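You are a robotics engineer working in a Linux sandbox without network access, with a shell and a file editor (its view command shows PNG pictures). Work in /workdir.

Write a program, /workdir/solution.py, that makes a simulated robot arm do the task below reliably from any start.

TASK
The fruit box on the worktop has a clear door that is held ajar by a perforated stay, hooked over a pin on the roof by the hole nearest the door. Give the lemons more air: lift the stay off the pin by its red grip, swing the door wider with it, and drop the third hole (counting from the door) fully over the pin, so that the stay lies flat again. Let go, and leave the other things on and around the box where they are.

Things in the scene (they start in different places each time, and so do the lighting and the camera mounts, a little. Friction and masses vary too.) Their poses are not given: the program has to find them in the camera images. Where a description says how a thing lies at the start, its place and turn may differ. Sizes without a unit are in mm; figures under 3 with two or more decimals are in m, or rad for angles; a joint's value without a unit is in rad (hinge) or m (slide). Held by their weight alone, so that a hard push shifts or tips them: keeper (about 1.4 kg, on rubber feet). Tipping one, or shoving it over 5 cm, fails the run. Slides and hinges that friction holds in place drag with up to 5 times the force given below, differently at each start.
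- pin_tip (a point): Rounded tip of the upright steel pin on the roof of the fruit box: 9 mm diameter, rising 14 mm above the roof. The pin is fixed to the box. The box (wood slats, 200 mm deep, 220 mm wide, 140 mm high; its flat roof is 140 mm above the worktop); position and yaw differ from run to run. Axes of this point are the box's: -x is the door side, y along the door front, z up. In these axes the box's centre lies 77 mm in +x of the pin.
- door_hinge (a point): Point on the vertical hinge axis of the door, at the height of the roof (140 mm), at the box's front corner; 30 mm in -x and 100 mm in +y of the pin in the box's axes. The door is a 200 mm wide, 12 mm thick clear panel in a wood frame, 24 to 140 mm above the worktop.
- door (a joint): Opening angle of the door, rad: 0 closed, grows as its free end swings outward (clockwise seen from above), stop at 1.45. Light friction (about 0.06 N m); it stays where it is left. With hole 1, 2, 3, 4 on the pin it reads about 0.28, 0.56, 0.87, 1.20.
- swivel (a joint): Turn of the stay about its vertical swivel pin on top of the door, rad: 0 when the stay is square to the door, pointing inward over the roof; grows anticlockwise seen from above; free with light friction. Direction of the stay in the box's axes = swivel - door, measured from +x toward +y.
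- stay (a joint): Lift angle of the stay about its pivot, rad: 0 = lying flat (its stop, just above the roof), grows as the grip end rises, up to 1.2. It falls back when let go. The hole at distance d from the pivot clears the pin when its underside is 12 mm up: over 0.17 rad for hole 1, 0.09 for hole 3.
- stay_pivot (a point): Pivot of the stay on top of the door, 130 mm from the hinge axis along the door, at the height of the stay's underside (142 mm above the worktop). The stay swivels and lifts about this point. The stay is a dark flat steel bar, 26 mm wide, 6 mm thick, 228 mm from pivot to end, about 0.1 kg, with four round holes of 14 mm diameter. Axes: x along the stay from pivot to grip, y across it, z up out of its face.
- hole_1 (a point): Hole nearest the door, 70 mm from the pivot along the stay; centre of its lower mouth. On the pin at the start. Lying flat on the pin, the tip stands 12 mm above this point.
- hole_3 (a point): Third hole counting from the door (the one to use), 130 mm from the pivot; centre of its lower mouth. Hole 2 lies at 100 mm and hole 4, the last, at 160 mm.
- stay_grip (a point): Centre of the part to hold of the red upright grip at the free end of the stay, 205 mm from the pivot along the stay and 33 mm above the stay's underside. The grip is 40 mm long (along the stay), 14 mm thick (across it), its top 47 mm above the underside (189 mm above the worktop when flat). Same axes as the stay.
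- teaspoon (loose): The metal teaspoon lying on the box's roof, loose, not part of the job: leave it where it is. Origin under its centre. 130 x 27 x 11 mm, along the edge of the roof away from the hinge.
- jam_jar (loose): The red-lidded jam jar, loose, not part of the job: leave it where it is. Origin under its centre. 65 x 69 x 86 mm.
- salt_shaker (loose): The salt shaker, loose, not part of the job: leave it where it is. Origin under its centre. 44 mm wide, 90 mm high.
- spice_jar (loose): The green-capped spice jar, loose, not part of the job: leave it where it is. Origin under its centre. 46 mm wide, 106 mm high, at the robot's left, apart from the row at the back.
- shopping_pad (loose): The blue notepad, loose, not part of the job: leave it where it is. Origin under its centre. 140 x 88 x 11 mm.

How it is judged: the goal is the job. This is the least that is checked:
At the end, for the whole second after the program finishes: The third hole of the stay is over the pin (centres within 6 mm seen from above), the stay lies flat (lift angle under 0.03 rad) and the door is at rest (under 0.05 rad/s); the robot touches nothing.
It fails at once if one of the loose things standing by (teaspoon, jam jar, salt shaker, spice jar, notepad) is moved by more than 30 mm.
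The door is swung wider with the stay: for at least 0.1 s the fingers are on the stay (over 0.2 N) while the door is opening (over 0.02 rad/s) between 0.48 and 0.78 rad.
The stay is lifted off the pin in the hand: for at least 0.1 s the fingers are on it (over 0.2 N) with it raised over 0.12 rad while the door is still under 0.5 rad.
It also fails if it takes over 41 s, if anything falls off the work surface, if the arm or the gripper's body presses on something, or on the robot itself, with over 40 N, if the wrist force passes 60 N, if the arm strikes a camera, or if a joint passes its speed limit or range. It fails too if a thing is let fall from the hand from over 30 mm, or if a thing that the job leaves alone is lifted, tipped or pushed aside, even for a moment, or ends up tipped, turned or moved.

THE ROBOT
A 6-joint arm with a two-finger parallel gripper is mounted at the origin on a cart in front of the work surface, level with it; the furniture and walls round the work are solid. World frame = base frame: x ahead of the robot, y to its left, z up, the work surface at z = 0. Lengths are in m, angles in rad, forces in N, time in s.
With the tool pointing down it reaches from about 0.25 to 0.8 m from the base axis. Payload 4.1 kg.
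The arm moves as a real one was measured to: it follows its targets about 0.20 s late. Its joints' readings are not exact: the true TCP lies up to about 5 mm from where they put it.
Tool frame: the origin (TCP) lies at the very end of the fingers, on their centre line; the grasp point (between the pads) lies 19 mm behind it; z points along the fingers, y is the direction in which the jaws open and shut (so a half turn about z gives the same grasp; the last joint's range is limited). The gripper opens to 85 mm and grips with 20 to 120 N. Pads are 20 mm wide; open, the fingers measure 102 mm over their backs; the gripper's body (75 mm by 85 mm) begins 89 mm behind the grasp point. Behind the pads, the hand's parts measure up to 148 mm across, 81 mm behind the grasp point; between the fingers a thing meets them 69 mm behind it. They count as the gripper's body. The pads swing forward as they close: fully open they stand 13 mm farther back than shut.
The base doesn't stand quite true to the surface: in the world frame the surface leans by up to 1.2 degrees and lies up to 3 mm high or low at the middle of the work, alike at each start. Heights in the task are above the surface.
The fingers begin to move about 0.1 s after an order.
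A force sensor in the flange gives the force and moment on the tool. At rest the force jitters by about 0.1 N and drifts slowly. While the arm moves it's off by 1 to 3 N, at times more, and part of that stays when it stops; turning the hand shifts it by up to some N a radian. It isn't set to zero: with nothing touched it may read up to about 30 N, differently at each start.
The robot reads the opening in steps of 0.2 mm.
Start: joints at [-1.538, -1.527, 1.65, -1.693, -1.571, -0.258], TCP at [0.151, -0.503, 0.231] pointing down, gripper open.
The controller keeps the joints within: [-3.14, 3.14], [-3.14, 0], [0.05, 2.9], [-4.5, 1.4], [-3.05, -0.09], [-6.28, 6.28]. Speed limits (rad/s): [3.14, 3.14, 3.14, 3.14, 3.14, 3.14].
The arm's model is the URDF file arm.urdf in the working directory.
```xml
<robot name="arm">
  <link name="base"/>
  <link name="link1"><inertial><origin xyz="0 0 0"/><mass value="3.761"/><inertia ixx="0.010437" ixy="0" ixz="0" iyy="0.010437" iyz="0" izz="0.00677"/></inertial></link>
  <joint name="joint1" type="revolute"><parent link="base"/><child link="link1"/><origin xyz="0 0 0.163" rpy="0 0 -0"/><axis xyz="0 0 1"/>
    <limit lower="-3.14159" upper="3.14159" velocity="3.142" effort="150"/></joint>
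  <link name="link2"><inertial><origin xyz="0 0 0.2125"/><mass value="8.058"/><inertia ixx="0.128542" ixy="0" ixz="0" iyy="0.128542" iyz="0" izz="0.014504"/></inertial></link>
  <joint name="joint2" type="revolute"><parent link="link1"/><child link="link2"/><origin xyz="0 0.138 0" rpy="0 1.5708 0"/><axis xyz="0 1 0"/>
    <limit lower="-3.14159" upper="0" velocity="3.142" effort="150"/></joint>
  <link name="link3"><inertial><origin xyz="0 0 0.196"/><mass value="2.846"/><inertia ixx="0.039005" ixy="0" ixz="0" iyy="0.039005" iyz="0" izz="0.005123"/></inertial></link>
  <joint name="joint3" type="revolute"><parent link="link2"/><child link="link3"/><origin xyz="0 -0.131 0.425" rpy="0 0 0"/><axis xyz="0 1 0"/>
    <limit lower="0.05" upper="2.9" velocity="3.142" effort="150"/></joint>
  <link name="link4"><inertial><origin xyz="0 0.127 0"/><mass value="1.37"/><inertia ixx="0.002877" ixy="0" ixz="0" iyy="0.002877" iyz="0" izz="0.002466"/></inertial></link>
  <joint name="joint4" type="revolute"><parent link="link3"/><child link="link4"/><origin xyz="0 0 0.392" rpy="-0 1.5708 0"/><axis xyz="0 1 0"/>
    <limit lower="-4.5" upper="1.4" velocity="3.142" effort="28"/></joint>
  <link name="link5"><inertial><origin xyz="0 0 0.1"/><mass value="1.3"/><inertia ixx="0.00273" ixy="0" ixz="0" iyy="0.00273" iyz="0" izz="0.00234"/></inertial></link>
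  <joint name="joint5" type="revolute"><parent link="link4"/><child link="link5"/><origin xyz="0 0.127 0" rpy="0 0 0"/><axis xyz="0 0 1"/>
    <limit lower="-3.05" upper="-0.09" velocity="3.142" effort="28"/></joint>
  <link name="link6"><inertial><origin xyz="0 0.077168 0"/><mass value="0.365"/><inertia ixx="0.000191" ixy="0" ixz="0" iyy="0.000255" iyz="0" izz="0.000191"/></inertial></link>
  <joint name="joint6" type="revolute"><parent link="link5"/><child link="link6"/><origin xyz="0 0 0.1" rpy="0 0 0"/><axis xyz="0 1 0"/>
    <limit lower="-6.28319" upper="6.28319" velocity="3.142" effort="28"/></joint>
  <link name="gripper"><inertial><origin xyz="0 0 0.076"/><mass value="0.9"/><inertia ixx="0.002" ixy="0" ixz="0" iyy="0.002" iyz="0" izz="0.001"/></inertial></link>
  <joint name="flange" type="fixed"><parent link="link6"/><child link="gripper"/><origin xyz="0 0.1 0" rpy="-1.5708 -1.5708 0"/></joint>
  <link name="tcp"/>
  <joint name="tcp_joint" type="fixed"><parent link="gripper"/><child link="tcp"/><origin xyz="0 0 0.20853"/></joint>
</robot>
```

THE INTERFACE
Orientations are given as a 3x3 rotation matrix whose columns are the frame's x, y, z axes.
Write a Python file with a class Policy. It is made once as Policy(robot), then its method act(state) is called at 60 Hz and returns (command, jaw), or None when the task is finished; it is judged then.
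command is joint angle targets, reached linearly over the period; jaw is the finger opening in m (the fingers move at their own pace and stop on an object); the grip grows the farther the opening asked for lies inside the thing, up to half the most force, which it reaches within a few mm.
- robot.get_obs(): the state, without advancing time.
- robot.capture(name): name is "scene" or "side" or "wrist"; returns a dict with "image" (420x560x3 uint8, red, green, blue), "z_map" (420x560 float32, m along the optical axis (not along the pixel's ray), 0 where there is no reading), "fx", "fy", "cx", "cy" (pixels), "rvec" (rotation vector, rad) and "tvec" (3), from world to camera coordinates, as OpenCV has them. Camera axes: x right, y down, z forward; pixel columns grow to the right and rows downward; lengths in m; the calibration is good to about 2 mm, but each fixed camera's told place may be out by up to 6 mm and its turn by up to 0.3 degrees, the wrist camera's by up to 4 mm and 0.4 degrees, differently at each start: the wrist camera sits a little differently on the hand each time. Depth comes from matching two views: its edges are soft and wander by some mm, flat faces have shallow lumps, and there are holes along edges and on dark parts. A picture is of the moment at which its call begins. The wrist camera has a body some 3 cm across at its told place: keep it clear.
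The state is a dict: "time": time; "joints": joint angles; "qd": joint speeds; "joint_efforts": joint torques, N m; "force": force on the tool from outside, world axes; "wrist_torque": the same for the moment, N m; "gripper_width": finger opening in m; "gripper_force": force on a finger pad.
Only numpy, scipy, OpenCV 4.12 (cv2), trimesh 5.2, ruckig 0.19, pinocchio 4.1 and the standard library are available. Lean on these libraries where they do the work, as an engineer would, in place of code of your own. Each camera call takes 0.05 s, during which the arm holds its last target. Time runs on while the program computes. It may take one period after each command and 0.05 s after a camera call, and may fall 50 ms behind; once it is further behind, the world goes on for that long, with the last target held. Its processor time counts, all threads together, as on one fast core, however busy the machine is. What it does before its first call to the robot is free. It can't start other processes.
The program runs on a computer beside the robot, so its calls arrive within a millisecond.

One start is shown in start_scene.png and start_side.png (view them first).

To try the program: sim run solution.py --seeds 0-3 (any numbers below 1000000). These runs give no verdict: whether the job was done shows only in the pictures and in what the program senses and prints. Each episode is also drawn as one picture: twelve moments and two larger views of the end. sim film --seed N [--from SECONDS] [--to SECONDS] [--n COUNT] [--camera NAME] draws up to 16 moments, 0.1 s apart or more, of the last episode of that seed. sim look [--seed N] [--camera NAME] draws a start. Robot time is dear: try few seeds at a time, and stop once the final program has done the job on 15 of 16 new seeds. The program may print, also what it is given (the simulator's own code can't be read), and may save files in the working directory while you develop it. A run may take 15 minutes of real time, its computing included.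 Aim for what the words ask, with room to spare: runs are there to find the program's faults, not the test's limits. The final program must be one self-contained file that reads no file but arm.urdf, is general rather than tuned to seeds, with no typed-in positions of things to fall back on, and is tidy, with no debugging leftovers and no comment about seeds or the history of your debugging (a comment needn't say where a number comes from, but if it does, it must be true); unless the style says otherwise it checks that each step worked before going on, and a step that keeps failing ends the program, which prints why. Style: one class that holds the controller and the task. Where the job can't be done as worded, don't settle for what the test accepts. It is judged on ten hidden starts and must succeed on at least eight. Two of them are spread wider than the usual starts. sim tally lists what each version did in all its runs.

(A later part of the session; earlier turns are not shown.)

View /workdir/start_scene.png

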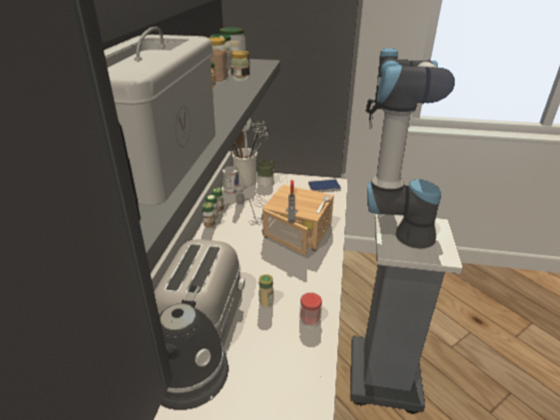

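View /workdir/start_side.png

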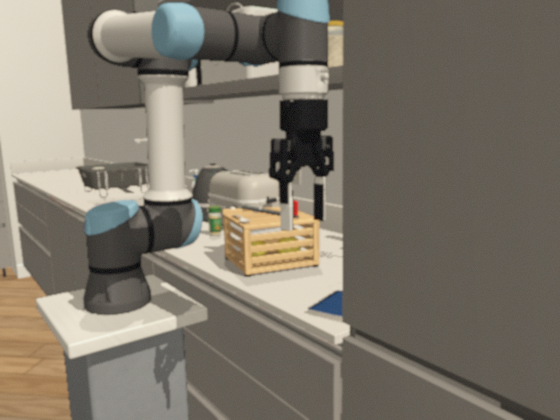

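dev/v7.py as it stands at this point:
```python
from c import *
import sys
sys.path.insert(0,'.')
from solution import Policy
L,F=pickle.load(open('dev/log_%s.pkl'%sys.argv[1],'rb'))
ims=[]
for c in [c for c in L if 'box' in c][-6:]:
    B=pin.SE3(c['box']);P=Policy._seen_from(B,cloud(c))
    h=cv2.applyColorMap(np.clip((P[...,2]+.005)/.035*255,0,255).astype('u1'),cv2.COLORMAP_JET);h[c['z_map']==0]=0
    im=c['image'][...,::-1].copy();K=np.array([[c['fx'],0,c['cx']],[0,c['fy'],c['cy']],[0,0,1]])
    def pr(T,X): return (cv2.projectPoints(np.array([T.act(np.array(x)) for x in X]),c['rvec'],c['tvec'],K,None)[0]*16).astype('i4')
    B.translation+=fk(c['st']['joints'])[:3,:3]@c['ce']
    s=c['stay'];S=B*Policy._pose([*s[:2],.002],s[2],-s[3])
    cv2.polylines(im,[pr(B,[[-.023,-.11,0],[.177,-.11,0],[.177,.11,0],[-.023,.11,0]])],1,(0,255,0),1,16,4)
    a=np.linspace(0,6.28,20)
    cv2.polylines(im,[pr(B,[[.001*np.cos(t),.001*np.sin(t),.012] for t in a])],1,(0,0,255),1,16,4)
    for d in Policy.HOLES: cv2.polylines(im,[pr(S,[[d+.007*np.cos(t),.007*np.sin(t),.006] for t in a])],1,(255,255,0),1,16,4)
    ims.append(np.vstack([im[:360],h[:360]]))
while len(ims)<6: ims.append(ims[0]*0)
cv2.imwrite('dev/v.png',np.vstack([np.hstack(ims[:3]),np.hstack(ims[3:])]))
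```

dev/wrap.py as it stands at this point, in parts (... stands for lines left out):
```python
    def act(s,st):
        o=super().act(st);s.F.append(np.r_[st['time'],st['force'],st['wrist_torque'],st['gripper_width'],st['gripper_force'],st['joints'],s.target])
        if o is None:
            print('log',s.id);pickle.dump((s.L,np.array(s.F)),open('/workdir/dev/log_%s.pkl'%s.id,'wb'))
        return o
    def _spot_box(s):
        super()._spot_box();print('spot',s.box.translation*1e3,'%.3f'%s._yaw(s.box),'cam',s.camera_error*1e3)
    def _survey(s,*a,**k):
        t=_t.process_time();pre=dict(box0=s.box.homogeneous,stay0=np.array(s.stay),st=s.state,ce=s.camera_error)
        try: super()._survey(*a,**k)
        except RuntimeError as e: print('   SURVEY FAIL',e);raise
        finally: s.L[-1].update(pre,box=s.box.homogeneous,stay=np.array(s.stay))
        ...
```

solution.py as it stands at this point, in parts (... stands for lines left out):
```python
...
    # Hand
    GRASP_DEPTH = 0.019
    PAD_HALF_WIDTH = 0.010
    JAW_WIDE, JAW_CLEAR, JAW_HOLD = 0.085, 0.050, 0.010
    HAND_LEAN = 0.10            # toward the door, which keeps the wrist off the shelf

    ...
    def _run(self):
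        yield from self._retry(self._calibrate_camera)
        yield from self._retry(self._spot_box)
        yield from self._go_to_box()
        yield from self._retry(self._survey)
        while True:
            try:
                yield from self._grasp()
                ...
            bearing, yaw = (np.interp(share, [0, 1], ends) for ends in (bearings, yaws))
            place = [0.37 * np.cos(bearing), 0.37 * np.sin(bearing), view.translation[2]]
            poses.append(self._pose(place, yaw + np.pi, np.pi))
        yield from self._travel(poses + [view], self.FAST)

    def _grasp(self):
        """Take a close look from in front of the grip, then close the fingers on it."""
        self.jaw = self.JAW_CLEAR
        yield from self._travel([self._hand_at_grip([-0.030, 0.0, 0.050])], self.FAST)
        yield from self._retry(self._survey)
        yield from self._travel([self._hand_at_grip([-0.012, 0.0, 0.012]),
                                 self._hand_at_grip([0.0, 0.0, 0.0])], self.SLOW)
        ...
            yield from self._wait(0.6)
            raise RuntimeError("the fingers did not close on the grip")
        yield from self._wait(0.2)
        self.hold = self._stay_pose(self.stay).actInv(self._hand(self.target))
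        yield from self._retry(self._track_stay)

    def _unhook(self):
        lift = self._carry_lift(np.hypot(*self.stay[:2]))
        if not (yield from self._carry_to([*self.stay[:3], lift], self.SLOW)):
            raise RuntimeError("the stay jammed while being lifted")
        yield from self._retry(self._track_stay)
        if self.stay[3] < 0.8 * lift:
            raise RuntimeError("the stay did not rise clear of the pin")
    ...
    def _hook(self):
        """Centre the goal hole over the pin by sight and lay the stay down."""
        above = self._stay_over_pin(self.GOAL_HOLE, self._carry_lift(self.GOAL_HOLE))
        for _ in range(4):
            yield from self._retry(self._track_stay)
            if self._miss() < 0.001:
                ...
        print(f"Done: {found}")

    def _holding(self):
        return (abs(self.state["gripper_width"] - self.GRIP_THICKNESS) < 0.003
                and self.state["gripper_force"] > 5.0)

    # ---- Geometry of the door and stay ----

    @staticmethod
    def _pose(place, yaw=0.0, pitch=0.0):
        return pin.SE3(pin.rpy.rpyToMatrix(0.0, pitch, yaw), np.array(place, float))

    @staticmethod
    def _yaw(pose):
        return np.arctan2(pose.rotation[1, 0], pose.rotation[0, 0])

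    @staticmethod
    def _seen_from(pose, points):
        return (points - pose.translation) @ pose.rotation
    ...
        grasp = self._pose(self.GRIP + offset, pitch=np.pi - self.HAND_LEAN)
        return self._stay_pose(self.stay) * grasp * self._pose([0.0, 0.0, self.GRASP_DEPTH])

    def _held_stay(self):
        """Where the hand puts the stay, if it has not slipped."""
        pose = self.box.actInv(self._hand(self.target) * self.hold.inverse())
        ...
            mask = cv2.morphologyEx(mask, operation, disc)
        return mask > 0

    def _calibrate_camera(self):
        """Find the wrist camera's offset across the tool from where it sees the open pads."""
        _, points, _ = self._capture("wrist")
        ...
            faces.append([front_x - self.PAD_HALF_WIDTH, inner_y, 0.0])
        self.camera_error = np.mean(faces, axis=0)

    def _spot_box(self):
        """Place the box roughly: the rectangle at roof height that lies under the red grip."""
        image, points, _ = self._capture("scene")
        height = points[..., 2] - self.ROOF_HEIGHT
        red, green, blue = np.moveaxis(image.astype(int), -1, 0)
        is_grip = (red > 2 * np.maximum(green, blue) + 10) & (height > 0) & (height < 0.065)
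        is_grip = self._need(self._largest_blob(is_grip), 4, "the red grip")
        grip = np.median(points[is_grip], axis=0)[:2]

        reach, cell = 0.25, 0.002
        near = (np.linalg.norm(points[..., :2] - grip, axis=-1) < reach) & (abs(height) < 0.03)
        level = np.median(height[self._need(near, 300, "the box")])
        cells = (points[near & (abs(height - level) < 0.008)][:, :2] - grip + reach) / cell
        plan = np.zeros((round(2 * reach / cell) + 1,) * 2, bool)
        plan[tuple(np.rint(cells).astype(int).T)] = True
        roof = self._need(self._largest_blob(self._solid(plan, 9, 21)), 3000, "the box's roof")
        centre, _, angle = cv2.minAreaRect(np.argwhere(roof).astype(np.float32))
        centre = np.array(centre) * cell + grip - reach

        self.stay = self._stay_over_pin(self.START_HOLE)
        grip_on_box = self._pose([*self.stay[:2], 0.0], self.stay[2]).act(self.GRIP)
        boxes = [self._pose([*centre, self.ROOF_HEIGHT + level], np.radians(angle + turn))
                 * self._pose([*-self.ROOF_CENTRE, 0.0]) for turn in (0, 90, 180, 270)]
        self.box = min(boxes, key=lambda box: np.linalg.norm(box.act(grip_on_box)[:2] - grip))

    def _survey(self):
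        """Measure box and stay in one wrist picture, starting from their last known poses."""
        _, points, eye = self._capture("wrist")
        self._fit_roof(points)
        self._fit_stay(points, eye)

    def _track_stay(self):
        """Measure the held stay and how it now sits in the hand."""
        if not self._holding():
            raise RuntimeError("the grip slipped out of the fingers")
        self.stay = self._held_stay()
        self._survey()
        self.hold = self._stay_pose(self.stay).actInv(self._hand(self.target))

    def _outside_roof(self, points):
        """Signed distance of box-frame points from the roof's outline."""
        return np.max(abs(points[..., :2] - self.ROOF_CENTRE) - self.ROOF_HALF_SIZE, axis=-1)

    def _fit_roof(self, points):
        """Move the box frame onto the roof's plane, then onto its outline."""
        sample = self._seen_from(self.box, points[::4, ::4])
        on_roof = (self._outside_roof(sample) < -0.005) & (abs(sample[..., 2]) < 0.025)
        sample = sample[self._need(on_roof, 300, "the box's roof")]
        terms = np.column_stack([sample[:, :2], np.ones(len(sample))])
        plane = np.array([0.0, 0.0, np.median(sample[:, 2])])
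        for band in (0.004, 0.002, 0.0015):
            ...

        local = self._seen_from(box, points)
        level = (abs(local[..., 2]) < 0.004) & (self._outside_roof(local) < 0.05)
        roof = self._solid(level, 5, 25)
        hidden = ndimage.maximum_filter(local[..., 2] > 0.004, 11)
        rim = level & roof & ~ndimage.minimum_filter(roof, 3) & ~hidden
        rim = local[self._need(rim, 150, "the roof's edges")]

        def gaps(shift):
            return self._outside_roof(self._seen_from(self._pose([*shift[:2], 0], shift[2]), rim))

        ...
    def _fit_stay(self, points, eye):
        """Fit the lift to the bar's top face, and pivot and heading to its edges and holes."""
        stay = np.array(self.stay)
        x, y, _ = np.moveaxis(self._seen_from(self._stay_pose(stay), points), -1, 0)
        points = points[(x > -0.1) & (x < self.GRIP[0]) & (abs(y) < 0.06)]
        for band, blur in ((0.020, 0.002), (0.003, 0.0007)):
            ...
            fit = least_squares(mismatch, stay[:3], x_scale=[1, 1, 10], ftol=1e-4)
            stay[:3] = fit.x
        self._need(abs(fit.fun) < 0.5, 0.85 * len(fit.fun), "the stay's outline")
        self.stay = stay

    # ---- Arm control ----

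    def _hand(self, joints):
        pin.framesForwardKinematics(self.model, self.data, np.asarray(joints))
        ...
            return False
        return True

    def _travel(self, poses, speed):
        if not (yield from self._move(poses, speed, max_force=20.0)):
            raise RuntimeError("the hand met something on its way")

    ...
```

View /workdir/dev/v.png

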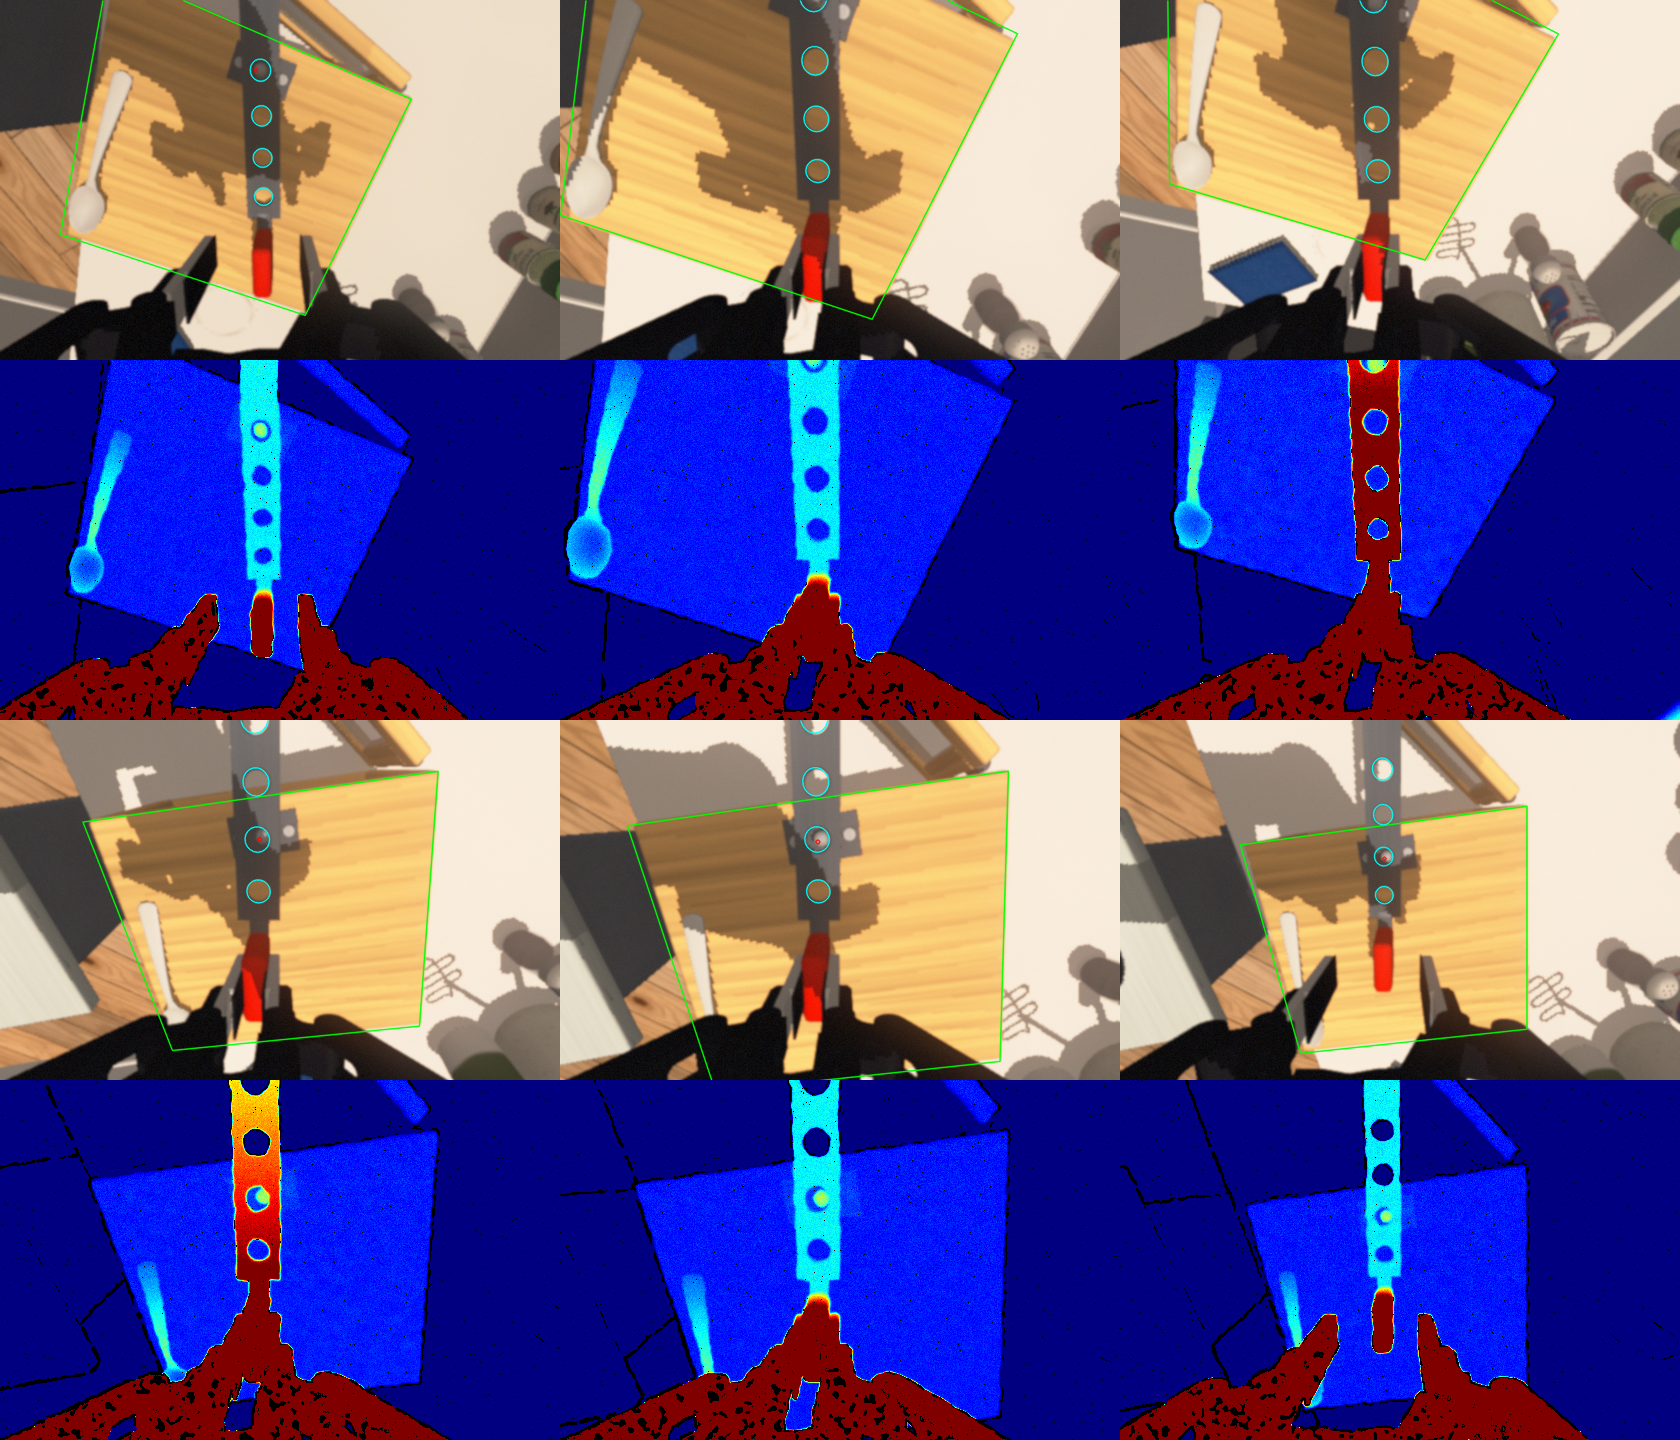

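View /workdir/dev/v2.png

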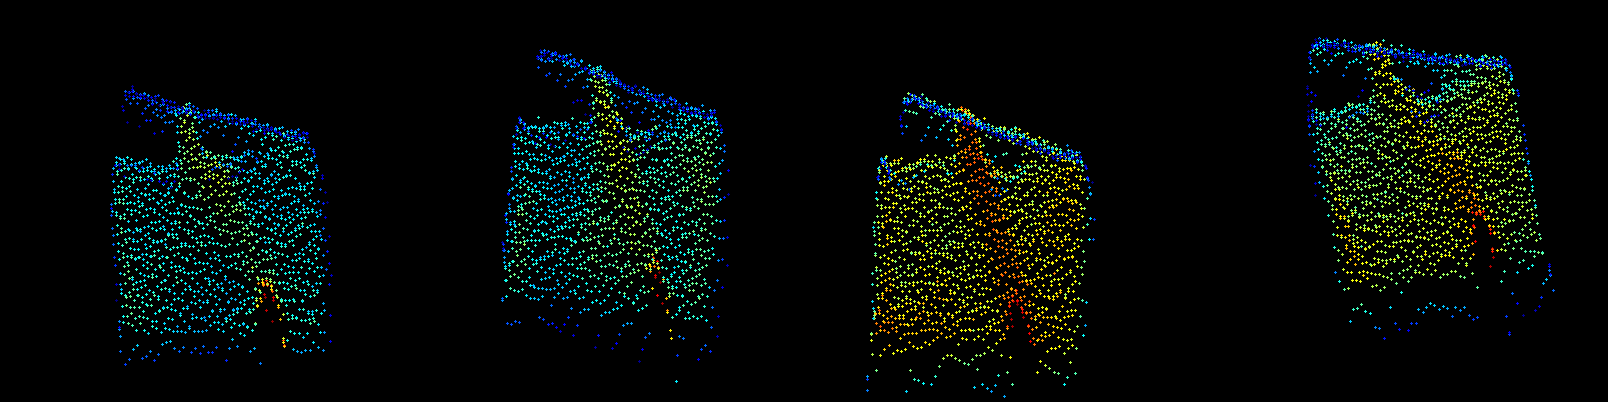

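```bash
cd /workdir; cat > dev/ed.py <<'E'
s=open('solution.py').read()
def rep(a,b):
    global s
    assert s.count(a)==1,(a,s.count(a));s=s.replace(a,b)
def between(a,b,new):
    global s
    i=s.index(a);j=s.index(b,i);s=s[:i]+new+s[j:]
rep('''        yield from self._go_to_box()
        yield from self._retry(self._survey)
''','''        yield from self._go_to_box()
        yield from self._retry(self._find_box)
''')
rep('0.085, 0.050, 0.010','0.085, 0.050, 0.011')
rep('self._travel(poses + [view], self.FAST)','self._travel(poses + [view], self.FAST, max_force=32.0)')
rep('''        yield from self._travel(poses + [view]''','''        # The hand's half turn shifts the force reading, hence the wider limit.
        yield from self._travel(poses + [view]''')
rep('''    def _travel(self, poses, speed):
        if not (yield from self._move(poses, speed, max_force=20.0)):''','''    def _travel(self, poses, speed, max_force=15.0):
        if not (yield from self._move(poses, speed, max_force)):''')
rep('self.GRIP_THICKNESS) < 0.003','self.GRIP_THICKNESS) < 0.005')
rep('''            yield from self._retry(self._track_stay)
            if self._miss() < 0.001:
                break
            yield from self._carry_to(above, self.SLOW)
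''','''            yield from self._retry(self._survey)
            if self._miss() < tolerance:
                break
            yield from self._carry_to(above, self.SLOW)
''')
rep('for _ in range(4):','for tolerance in (0.0005, 0.0008, 0.0012, 0.002):')
rep('''        yield from self._retry(self._track_stay)
        if self.stay[3] > 0.04''','''        yield from self._retry(self._survey)
        if self.stay[3] > 0.04''')
between('    @staticmethod\n    def _solid','    def _calibrate_camera','''    @staticmethod
    def _morph(mask, operation, size):
        disc = cv2.getStructuringElement(cv2.MORPH_ELLIPSE, (size, size))
        return cv2.morphologyEx(mask.astype(np.uint8), operation, disc) > 0

''')
between('    def _spot_box','    def _outside_roof','''    def _spot_box(self):
        """Place the box roughly, from the scene camera's view of the red grip and the roof."""
        image, points, _ = self._capture("scene")
        height = points[..., 2] - self.ROOF_HEIGHT
        red, green, blue = np.moveaxis(image.astype(int), -1, 0)
        is_grip = (red > 1.8 * np.maximum(green, blue) + 10) & (height > -0.01) & (height < 0.065)
        is_grip = self._need(self._largest_blob(is_grip), 4, "the red grip")
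        self.stay = self._stay_over_pin(self.START_HOLE)
        self._outline_box(points, np.median(points[is_grip], axis=0)[:2])

    def _find_box(self):
        """Find the box afresh in the wrist camera's view from above, and measure it."""
        _, points, _ = self._capture("wrist")
        self._outline_box(points, self._stay_pose(self.stay).act(self.GRIP)[:2])
        self._survey()

    def _outline_box(self, points, grip):
        """Set the box on the rectangle at roof height, turned to suit the grip's place."""
        reach, cell = 0.27, 0.002
        height = points[..., 2] - self.ROOF_HEIGHT
        near = (np.linalg.norm(points[..., :2] - grip, axis=-1) < reach) & (abs(height) < 0.03)
        level = np.median(height[self._need(near, 300, "the box")])
        cells = (points[near & (abs(height - level) < 0.015)][:, :2] - grip + reach) / cell
        plan = np.zeros((round(2 * reach / cell) + 1,) * 2, bool)
        plan[tuple(np.rint(cells).astype(int).T)] = True
        plan = ndimage.binary_fill_holes(self._morph(plan, cv2.MORPH_DILATE, 5))
        roof = self._largest_blob(self._morph(plan, cv2.MORPH_OPEN, 31))
        roof = np.argwhere(self._need(roof, 3000, "the box's roof"))
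        centre, _, angle = cv2.minAreaRect(roof.astype(np.float32))
        centre = np.array(centre) * cell + grip - reach

        grip_on_box = self._pose([*self.stay[:2], 0.0], self.stay[2]).act(self.GRIP)
        boxes = [self._pose([*centre, self.ROOF_HEIGHT + level], np.radians(angle + turn))
                 * self._pose([*-self.ROOF_CENTRE, 0.0]) for turn in (0, 90, 180, 270)]
        self.box = min(boxes, key=lambda box: np.linalg.norm(box.act(grip_on_box)[:2] - grip))

    def _survey(self):
        """Measure box and stay in one wrist picture, starting from their last known poses."""
        _, points, eye = self._capture("wrist")
        self._fit_roof(points)
        self._fit_pin(points)
        self._fit_stay(points, eye)

    def _track_stay(self):
        """Measure only the stay, for views that cut off the pin and the roof's front edge."""
        _, points, eye = self._capture("wrist")
        self._fit_stay(points, eye)

''')
rep('roof = self._solid(level, 5, 25)','roof = self._morph(self._morph(level, cv2.MORPH_CLOSE, 5), cv2.MORPH_OPEN, 25)')
between('        def gaps(shift)','        x, y, _ = np.moveaxis(self._seen','''        def gaps(guess):
            x, y, yaw, inset = guess        # soft depth edges lie a little inside the true ones
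            return self._outside_roof(self._seen_from(self._pose([x, y, 0.0], yaw), rim)) + inset

        fit = np.zeros(4)
        for scale in (0.005, 0.001):
            fit = least_squares(lambda guess: gaps(guess) / scale, fit, loss="cauchy").x
        self._need(abs(gaps(fit) - fit[3]) < 0.005, 0.5 * len(rim), "the roof's outline")
        self.box = box * self._pose([*fit[:2], 0.0], fit[2])

    def _fit_pin(self, points):
        """Centre the box frame on the pin's tip, unless the stay covers it."""
        local = self._seen_from(self.box, points)
        tip = ((np.linalg.norm(local[..., :2], axis=-1) < 0.009)
               & (abs(local[..., 2] - self.PIN_HEIGHT + 0.001) < 0.002))
        tip = self._morph(self._morph(tip, cv2.MORPH_CLOSE, 3), cv2.MORPH_OPEN, 5)
        tip = self._largest_blob(tip)
        if tip.any():
            self.box = self.box * self._pose([*np.nanmean(local[tip], axis=0)[:2], 0.0])

    def _fit_stay(self, points, eye):
        """Fit the lift to the bar's top face, and pivot and heading to its edges and holes."""
        held = self.hold is not None
        if held and not self._holding():
            raise RuntimeError("the grip slipped out of the fingers")
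        stay = self._held_stay() if held else np.array(self.stay)
''')
rep('''        self.stay = stay
''','''        self.stay = stay
        if held:
            self._note_hold()
''')
rep('''        self.hold = self._stay_pose(self.stay).actInv(self._hand(self.target))
''','''        self._note_hold()
''')
rep('''    def _held_stay(self):''','''    def _note_hold(self):
        self.hold = self._stay_pose(self.stay).actInv(self._hand(self.target))

    def _held_stay(self):''')
open('solution.py','w').write(s)
s=open('dev/wrap.py').read()
rep('def _survey(s,*a,**k):','def _fit_stay(s,*a,**k):');rep('super()._survey(','super()._fit_stay(')
s+='''    def _fit_pin(s,p):
        b=s.box.copy();super()._fit_pin(p);print('      pin',b.actInv(s.box).translation[:2]*1e3)
    def _need(s,m,c,w):
        n=np.count_nonzero(m);s.__dict__.setdefault('N',{});s.N[w]=min(s.N.get(w,1e9),round(n/c,2))
        if n<c: print('NEED FAIL',w,n,c)
        return super()._need(m,c,w)
'''
rep("print('log',s.id)","print('log',s.id,{k:float(v) for k,v in s.N.items()})")
open('dev/wrap.py','w').write(s)
E
python3 dev/ed.py; cat solution.py dev/wrap.py > dev_run.py; sim run dev_run.py --seeds 0-3
```

```text
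seed 0: ran (16.52 s, 0.17 s of it while the program computed)
  peaks (forces smoothed over 0.04 s; joint_speed as a share of its limit): {'wrist_N': 2.17, 'joint_speed': 0.42}
  printed:
    spot [453.75 114.72 140.85] -1.373 cam [-1.62  1.6   0.  ]
          move 0.0-2.8 True peak 10.0 end [-2.1  -9.37 -0.27] w 85.0 gf 0
          pin [0.61 0.11]
    t2.8 box [463.29  82.59 138.54] -1.389 stay [-66.52 -24.61 366.33  -2.3 ] rad 129.8 miss 59.1 cpu 0.02
          move 2.8-4.5 True peak 2.5 end [1.35 0.64 0.7 ] w 50.0 gf 0
          pin [0.74 0.84]
    t4.5 box [464.75  82.54 139.23] -1.389 stay [-66.32 -25.65 365.98  -1.48] rad 130.8 miss 58.9 cpu 0.04
          move 4.5-5.8 True peak 2.1 end [ 0.07 -0.2   0.48] w 50.0 gf 0
    t6.4 box [464.75  82.54 139.23] -1.389 stay [-66.03 -25.65 367.87   1.6 ] rad 130.7 miss 59.2 cpu 0.04
          move 6.4-7.8 True peak 1.8 end [ 0.09  0.66 -1.33] w 12.0 gf 43
    t7.9 box [464.75  82.54 139.23] -1.389 stay [-66.14 -25.86 368.74 241.34] rad 130.9 miss 59.0 cpu 0.04
          move 7.8-10.4 True peak 4.9 end [-2.91 -2.72  1.67] w 12.0 gf 43
          pin [0.72 0.05]
    t10.4 box [464.35  83.48 138.94] -1.391 stay [-127.74   15.17 -121.55  141.67] rad 129.4 miss 1.4 cpu 0.04
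          move 10.4-11.4 True peak 0.6 end [ 0.06 -0.29 -0.11] w 12.0 gf 43
          pin [ 0.81 -0.01]
    t11.4 box [464.24  83.38 138.88] -1.390 stay [-128.99   16.11 -120.71  138.72] rad 129.8 miss 0.5 cpu 0.04
          move 11.4-13.4 True peak 1.4 end [0.22 0.5  0.16] w 12.0 gf 43
          pin [0.18 0.11]
    t13.4 box [464.57  83.32 139.26] -1.390 stay [-129.13   16.09 -120.83   -0.29] rad 129.9 miss 0.4 cpu 0.04
          move 13.8-15.1 True peak 2.3 end [ 0.12  0.08 -0.87] w 50.0 gf 0
          pin [0.09 0.34]
    t15.1 box [464.3   83.36 138.94] -1.387 stay [-129.11   16.28 -124.97   -2.24] rad 129.7 miss 0.1 cpu 0.03
    Done: hole 3 is 0.1 mm off the pin, lift -0.002 rad
    log 26860 {'the finger pads': 4.85, 'the red grip': 10.0, 'the box': 6.72, "the box's roof": 3.25, "the roof's edges": 2.99, "the roof's outline": 1.65, 'the stay': 5.94, "the stay's outline": 1.13}
seed 1: ran (16.85 s, 0.15 s of it while the program computed)
  peaks (forces smoothed over 0.04 s; joint_speed as a share of its limit): {'wrist_N': 2.32, 'joint_speed': 0.42}
  printed:
    spot [471.54  78.96 135.22] -1.661 cam [-1.18 -1.97  0.  ]
          move 0.0-2.7 True peak 8.6 end [-2.97  5.36  0.01] w 85.0 gf 0
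          pin [ 0.95 -0.24]
    t2.7 box [457.78  54.32 139.5 ] -1.651 stay [-65.18 -24.54 364.59  -3.02] rad 129.4 miss 60.4 cpu 0.03
          move 2.7-4.5 True peak 2.6 end [-1.05  0.25 -0.1 ] w 50.0 gf 0
          pin [1.36 0.55]
    t4.5 box [458.45  53.22 139.65] -1.652 stay [-65.69 -25.31 365.95  -1.64] rad 130.3 miss 59.6 cpu 0.04
          move 4.5-5.7 True peak 1.6 end [ 0.08 -0.02  0.1 ] w 50.0 gf 0
    t6.3 box [458.45  53.22 139.65] -1.652 stay [-65.47 -25.26 364.98  -0.52] rad 130.2 miss 59.8 cpu 0.05
          move 6.3-7.9 True peak 3.5 end [ 0.18  1.06 -3.05] w 12.0 gf 43
    t8.0 box [458.45  53.22 139.65] -1.652 stay [-65.41 -26.01 370.22 244.25] rad 130.9 miss 59.6 cpu 0.04
          move 7.9-10.6 True peak 4.4 end [ 0.75 -2.46  2.04] w 12.0 gf 43
          pin [0.54 0.26]
    t10.6 box [458.77  54.78 139.16] -1.655 stay [-126.86   13.84 -113.61  142.71] rad 129.6 miss 2.5 cpu 0.05
          move 10.6-11.7 True peak 0.8 end [-0.07 -0.82 -0.18] w 12.0 gf 43
          pin [ 1.09 -0.01]
    t11.7 box [458.48  54.37 139.15] -1.653 stay [-129.38   16.56 -124.08  138.1 ] rad 129.8 miss 0.6 cpu 0.04
          move 11.7-13.7 True peak 2.3 end [-0.07  1.1   1.35] w 12.0 gf 43
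          pin [1.08 0.16]
    t13.8 box [458.81  53.92 139.43] -1.652 stay [-130.03   16.86 -128.31    0.08] rad 130.1 miss 1.1 cpu 0.05
          move 14.2-15.4 True peak 2.2 end [-0.15 -0.29 -1.04] w 50.0 gf 0
          pin [ 0.35 -0.35]
    t15.4 box [458.38  54.55 139.3 ] -1.655 stay [-129.66   16.82 -125.23   -1.16] rad 129.8 miss 0.9 cpu 0.04
    Done: hole 3 is 0.9 mm off the pin, lift -0.001 rad
    log 47142 {'the finger pads': 6.05, 'the red grip': 6.0, 'the box': 5.9, "the box's roof": 3.45, "the roof's edges": 3.11, "the roof's outline": 1.67, 'the stay': 6.24, "the stay's outline": 1.12}
seed 2: ran (15.92 s, 0.17 s of it while the program computed)
  peaks (forces smoothed over 0.04 s; joint_speed as a share of its limit): {'wrist_N': 1.79, 'joint_speed': 0.42}
  printed:
    spot [462.93  53.   133.4 ] -1.532 cam [-2.34  1.35  0.  ]
          move 0.0-2.8 True peak 4.3 end [-1.8   0.81 -0.08] w 85.0 gf 0
          pin [ 1.3 -0.3]
    t2.8 box [463.11  17.   137.36] -1.533 stay [-65.49 -25.55 373.65  -2.06] rad 130.5 miss 59.7 cpu 0.03
          move 2.8-4.5 True peak 2.5 end [-0.14  0.4   0.75] w 50.0 gf 0
          pin [1.02 0.58]
    t4.5 box [463.72  16.29 138.19] -1.530 stay [-65.98 -25.01 362.16  -2.8 ] rad 130.1 miss 59.4 cpu 0.04
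          move 4.5-5.8 True peak 1.8 end [-0.29 -0.39 -0.09] w 50.0 gf 0
    t6.4 box [463.72  16.29 138.19] -1.530 stay [-65.68 -25.34 364.08   0.04] rad 130.3 miss 59.6 cpu 0.04
          move 6.3-7.8 True peak 3.3 end [ 0.02 -0.05 -3.06] w 12.0 gf 45
    t7.8 box [463.72  16.29 138.19] -1.530 stay [-66.01 -24.78 359.52 242.29] rad 129.9 miss 59.5 cpu 0.04
          move 7.8-10.2 True peak 2.7 end [ 0.76 -1.    0.58] w 12.0 gf 45
          pin [ 0.99 -0.25]
    t10.2 box [463.23  16.61 137.77] -1.535 stay [-128.22   15.63 -117.18  141.28] rad 129.5 miss 1.0 cpu 0.04
          move 10.2-10.9 True peak 1.0 end [ 0.65 -0.34  0.26] w 12.0 gf 45
          pin [ 0.92 -0.12]
    t10.9 box [463.34  16.64 137.72] -1.534 stay [-128.83   16.27 -123.99  137.97] rad 129.5 miss 0.3 cpu 0.03
          move 10.9-12.8 True peak 2.2 end [-0.09  1.74  0.73] w 12.0 gf 45
          pin [ 0.72 -0.07]
    t12.8 box [463.19  16.36 138.06] -1.534 stay [-129.28   17.19 -129.41   -0.35] rad 129.3 miss 0.6 cpu 0.05
          move 13.2-14.5 True peak 2.0 end [ 0.13 -0.24 -0.97] w 50.0 gf 0
          pin [ 0.42 -0.32]
    t14.5 box [463.58  16.89 137.75] -1.536 stay [-129.39   17.25 -132.02   -2.35] rad 129.3 miss 0.5 cpu 0.04
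    Done: hole 3 is 0.5 mm off the pin, lift -0.002 rad
    log 61614 {'the finger pads': 4.95, 'the red grip': 8.25, 'the box': 5.59, "the box's roof": 3.22, "the roof's edges": 3.0, "the roof's outline": 1.65, 'the stay': 6.15, "the stay's outline": 1.12}
seed 3: ran (16.75 s, 0.05 s of it while the program computed)
  peaks (forces smoothed over 0.04 s; joint_speed as a share of its limit): {'wrist_N': 2.67, 'joint_speed': 0.41}
  printed:
    spot [430.87  47.81 145.31] -1.571 cam [0.43 0.83 0.  ]
          move 0.0-2.8 True peak 4.0 end [-1.97 -1.64 -0.52] w 85.0 gf 0
          pin [1.33 0.83]
    t2.8 box [422.56   8.53 138.85] -1.645 stay [-65.78 -26.2  374.61  -1.9 ] rad 131.2 miss 59.2 cpu 0.03
          move 2.8-4.4 True peak 2.7 end [0.33 0.28 0.81] w 50.0 gf 0
          pin [ 0.62 -0.43]
    t4.5 box [421.57   9.3  139.53] -1.644 stay [-64.58 -24.98 373.44  -1.23] rad 129.7 miss 60.8 cpu 0.05
          move 4.4-5.8 True peak 1.6 end [ 0.62  0.33 -0.11] w 50.0 gf 0
    t6.4 box [421.57   9.3  139.53] -1.644 stay [-64.79 -24.57 370.22   1.47] rad 129.3 miss 60.7 cpu 0.05
          move 6.3-8.0 True peak 3.2 end [-0.42  0.69 -2.39] w 12.0 gf 43
    t8.0 box [421.57   9.3  139.53] -1.644 stay [-64.88 -24.97 372.28 246.88] rad 129.8 miss 60.5 cpu 0.04
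          move 8.0-10.7 True peak 5.6 end [-0.86 -3.76  1.77] w 12.0 gf 43
          pin [0.3 0.4]
    t10.7 box [423.    10.32 139.09] -1.643 stay [-127.25   14.05 -121.15  143.08] rad 129.8 miss 2.4 cpu 0.04
          move 10.7-11.6 True peak 0.5 end [-0.13 -0.1   0.26] w 12.0 gf 43
          pin [1.14 0.32]
    t11.7 box [422.85   9.79 139.15] -1.644 stay [-129.6    14.98 -114.07  137.22] rad 131.0 miss 0.5 cpu 0.04
          move 11.6-13.7 True peak 1.5 end [0.43 0.68 0.38] w 12.0 gf 43
          pin [0.68 0.15]
    t13.7 box [422.87   9.57 139.57] -1.641 stay [-129.82   17.03 -128.54   -0.29] rad 129.8 miss 1.0 cpu 0.04
          move 14.1-15.4 True peak 1.7 end [ 0.29 -0.44 -0.55] w 50.0 gf 0
          pin [ 0.66 -0.4 ]
    t15.4 box [422.36   9.56 139.18] -1.643 stay [-129.98   17.03 -126.17   -1.27] rad 129.9 miss 1.2 cpu 0.04
    Done: hole 3 is 1.2 mm off the pin, lift -0.001 rad
    log 58258 {'the finger pads': 5.4, 'the red grip': 5.75, 'the box': 6.15, "the box's roof": 3.29, "the roof's edges": 3.04, "the roof's outline": 1.69, 'the stay': 5.84, "the stay's outline": 1.13}
seed 0 drawn, picture: /workdir/pics/film_14_0.png
seed 1 drawn, picture: /workdir/pics/film_14_1.png
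seed 2 drawn, picture: /workdir/pics/film_14_2.png
seed 3 drawn, picture: /workdir/pics/film_14_3.png
4 run
```

View /workdir/pics/film_14_0.png

```bash
cd /workdir; python3 dev/v7.py 58258; python3 - <<'E'
import pickle,numpy as np
np.set_printoptions(precision=2,suppress=True,linewidth=200)
L,F=pickle.load(open('dev/log_58258.pkl','rb'))
F[:,1:7]-=F[np.searchsorted(F[:,0],5.7),1:7];F[:,7]*=1e3
print(F[(F[:,0]>5.6)&(F[:,0]<14.5)][::12,:9])
E
```

View /workdir/dev/v.png

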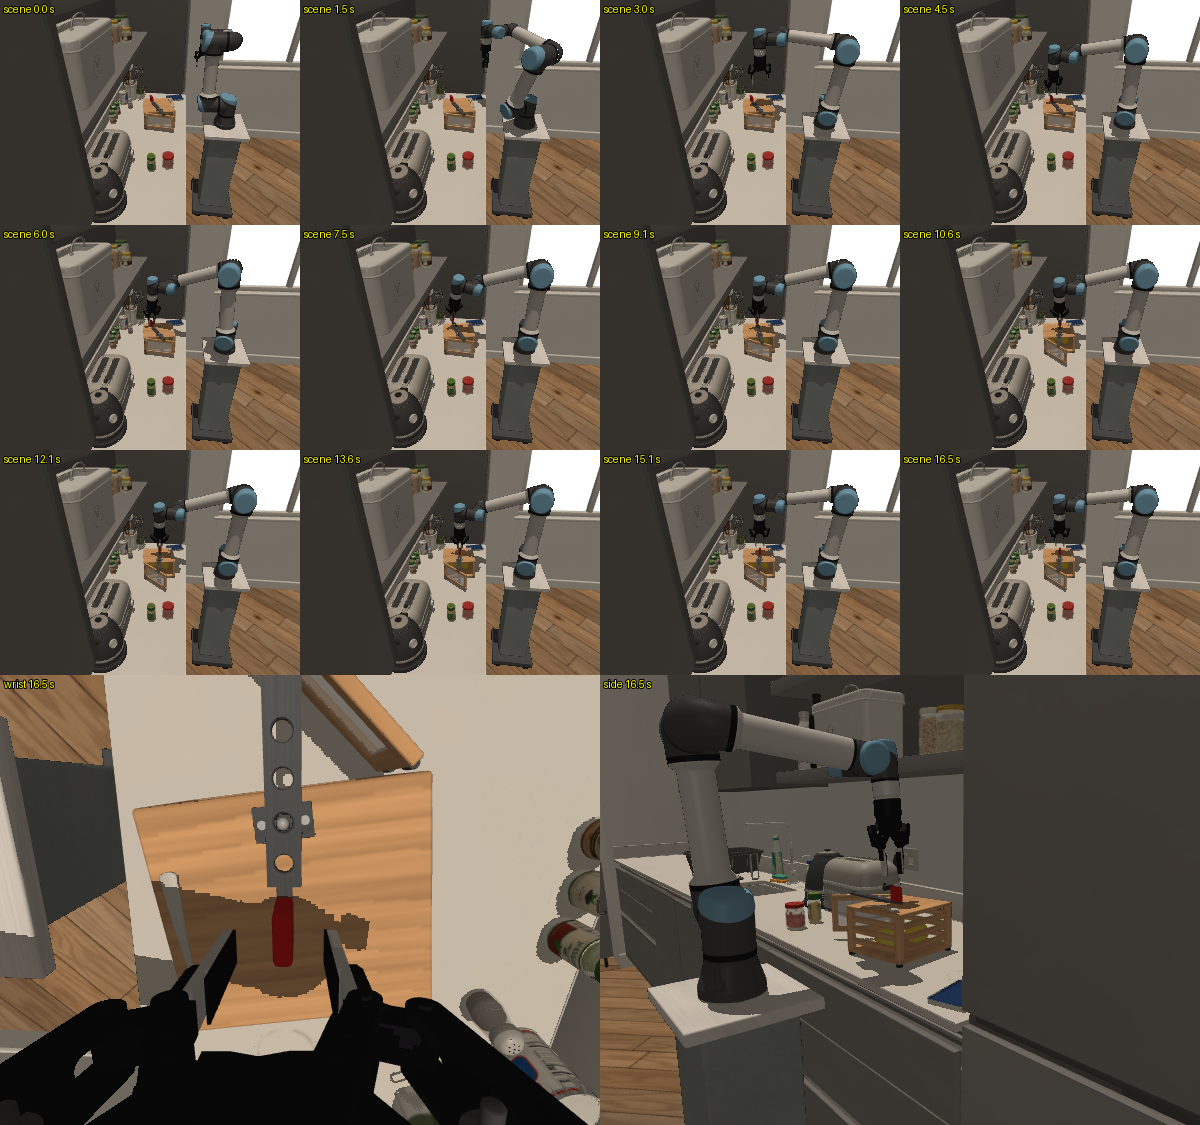

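```text
[[ 5.62  0.21 -0.16 -0.2  -0.01  0.   -0.01 49.98  0.  ]
 [ 5.82  0.39 -0.16  0.13 -0.01  0.01  0.01 49.98  0.  ]
 [ 6.02  0.25  0.   -0.18 -0.    0.01 -0.   29.16  0.  ]
 [ 6.22  0.25 -0.16  0.52  0.04 -0.08 -0.05 12.01 43.15]
 [ 6.47  0.45  0.06  0.34  0.06 -0.1  -0.05 12.01 43.15]
 [ 6.67  0.76  0.39 -0.08  0.16 -0.12 -0.07 12.01 43.07]
 [ 6.87  0.59 -0.57 -1.98  0.18 -0.11 -0.04 12.01 43.03]
 [ 7.07  0.73 -1.31 -0.6   0.17 -0.08 -0.05 12.01 43.01]
 [ 7.27  0.2  -0.62 -1.62  0.32  0.   -0.01 12.01 43.02]
 [ 7.47  0.05  0.5  -1.66  0.58  0.12 -0.01 12.01 42.99]
 [ 7.67 -0.09  0.45 -2.11  0.78  0.16 -0.   12.01 42.98]
 [ 7.87  0.04  0.52 -2.26  0.82  0.18  0.01 12.01 42.98]
 [ 8.12  0.06  0.49 -2.35  0.84  0.17 -0.   12.01 42.98]
 [ 8.32  0.17 -0.77 -1.58  0.45  0.1   0.02 12.01 42.98]
 [ 8.52  1.57 -2.88 -0.11 -0.29 -0.06  0.03 12.01 43.  ]
 [ 8.72  0.51 -2.86 -0.57 -0.34 -0.07  0.01 12.01 43.01]
 [ 8.92  0.58 -3.45 -0.2  -0.41 -0.03  0.01 12.01 42.98]
 [ 9.12  0.99 -3.27 -0.41 -0.41 -0.01  0.01 12.01 42.99]
 [ 9.32 -0.41 -3.72 -0.19 -0.43  0.02  0.02 12.01 42.99]
 [ 9.52 -0.14 -3.44  0.23 -0.45  0.04  0.04 12.01 43.  ]
 [ 9.72 -0.47 -3.32 -0.05 -0.46  0.08  0.03 12.01 43.  ]
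 [ 9.92 -0.64 -2.78  0.04 -0.43  0.11  0.03 12.01 43.  ]
 [10.12 -0.96 -2.49 -0.49 -0.45  0.09  0.02 12.01 43.03]
 [10.32 -0.87 -3.15 -0.35 -0.44  0.07  0.02 12.01 43.03]
 [10.52 -0.94 -3.17 -0.28 -0.47  0.06  0.02 12.01 43.02]
 [10.77 -0.77 -3.03 -0.28 -0.48  0.06  0.01 12.01 43.02]
 [10.97 -0.96 -2.98 -0.28 -0.52  0.07  0.   12.01 43.02]
 [11.17 -0.77 -2.98 -0.27 -0.53  0.01 -0.01 12.01 43.02]
 [11.37 -0.87 -2.92 -0.05 -0.55  0.03 -0.02 12.01 43.02]
 [11.57 -1.1  -3.04 -0.28 -0.57  0.01 -0.02 12.01 43.02]
 [11.82 -0.98 -3.15 -0.48 -0.55  0.03 -0.01 12.01 43.02]
 [12.02 -0.69 -2.9  -0.14 -0.57  0.01 -0.01 12.01 43.03]
 [12.22 -1.06 -2.87  0.43 -0.58 -0.02 -0.01 12.01 43.01]
 [12.42 -0.38 -2.46  0.1  -0.6  -0.01 -0.01 12.01 43.01]
 [12.62 -0.16 -2.52 -0.01 -0.64 -0.01 -0.02 12.01 43.03]
 [12.82 -0.94 -2.61  0.11 -0.68 -0.02 -0.02 12.01 43.03]
 [13.02 -0.24 -2.45  0.12 -0.71 -0.04 -0.03 12.01 43.04]
 [13.22 -0.75 -2.58  0.09 -0.67 -0.04 -0.03 12.01 43.06]
 [13.42 -0.74 -2.48  0.1  -0.69  0.   -0.01 12.01 43.1 ]
 [13.62 -0.69 -2.5   0.16 -0.7   0.01 -0.04 12.01 43.1 ]
 [13.87 -0.69 -2.45  0.09 -0.72  0.01 -0.01 12.01 43.1 ]
 [14.07 -0.32  0.2   0.1   0.   -0.07  0.01 40.42  0.  ]
 [14.27 -0.56  0.24 -0.13  0.01 -0.06 -0.   49.98  0.  ]
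 [14.47 -0.31  0.06 -0.88 -0.01 -0.08  0.01 49.98  0.  ]]
```

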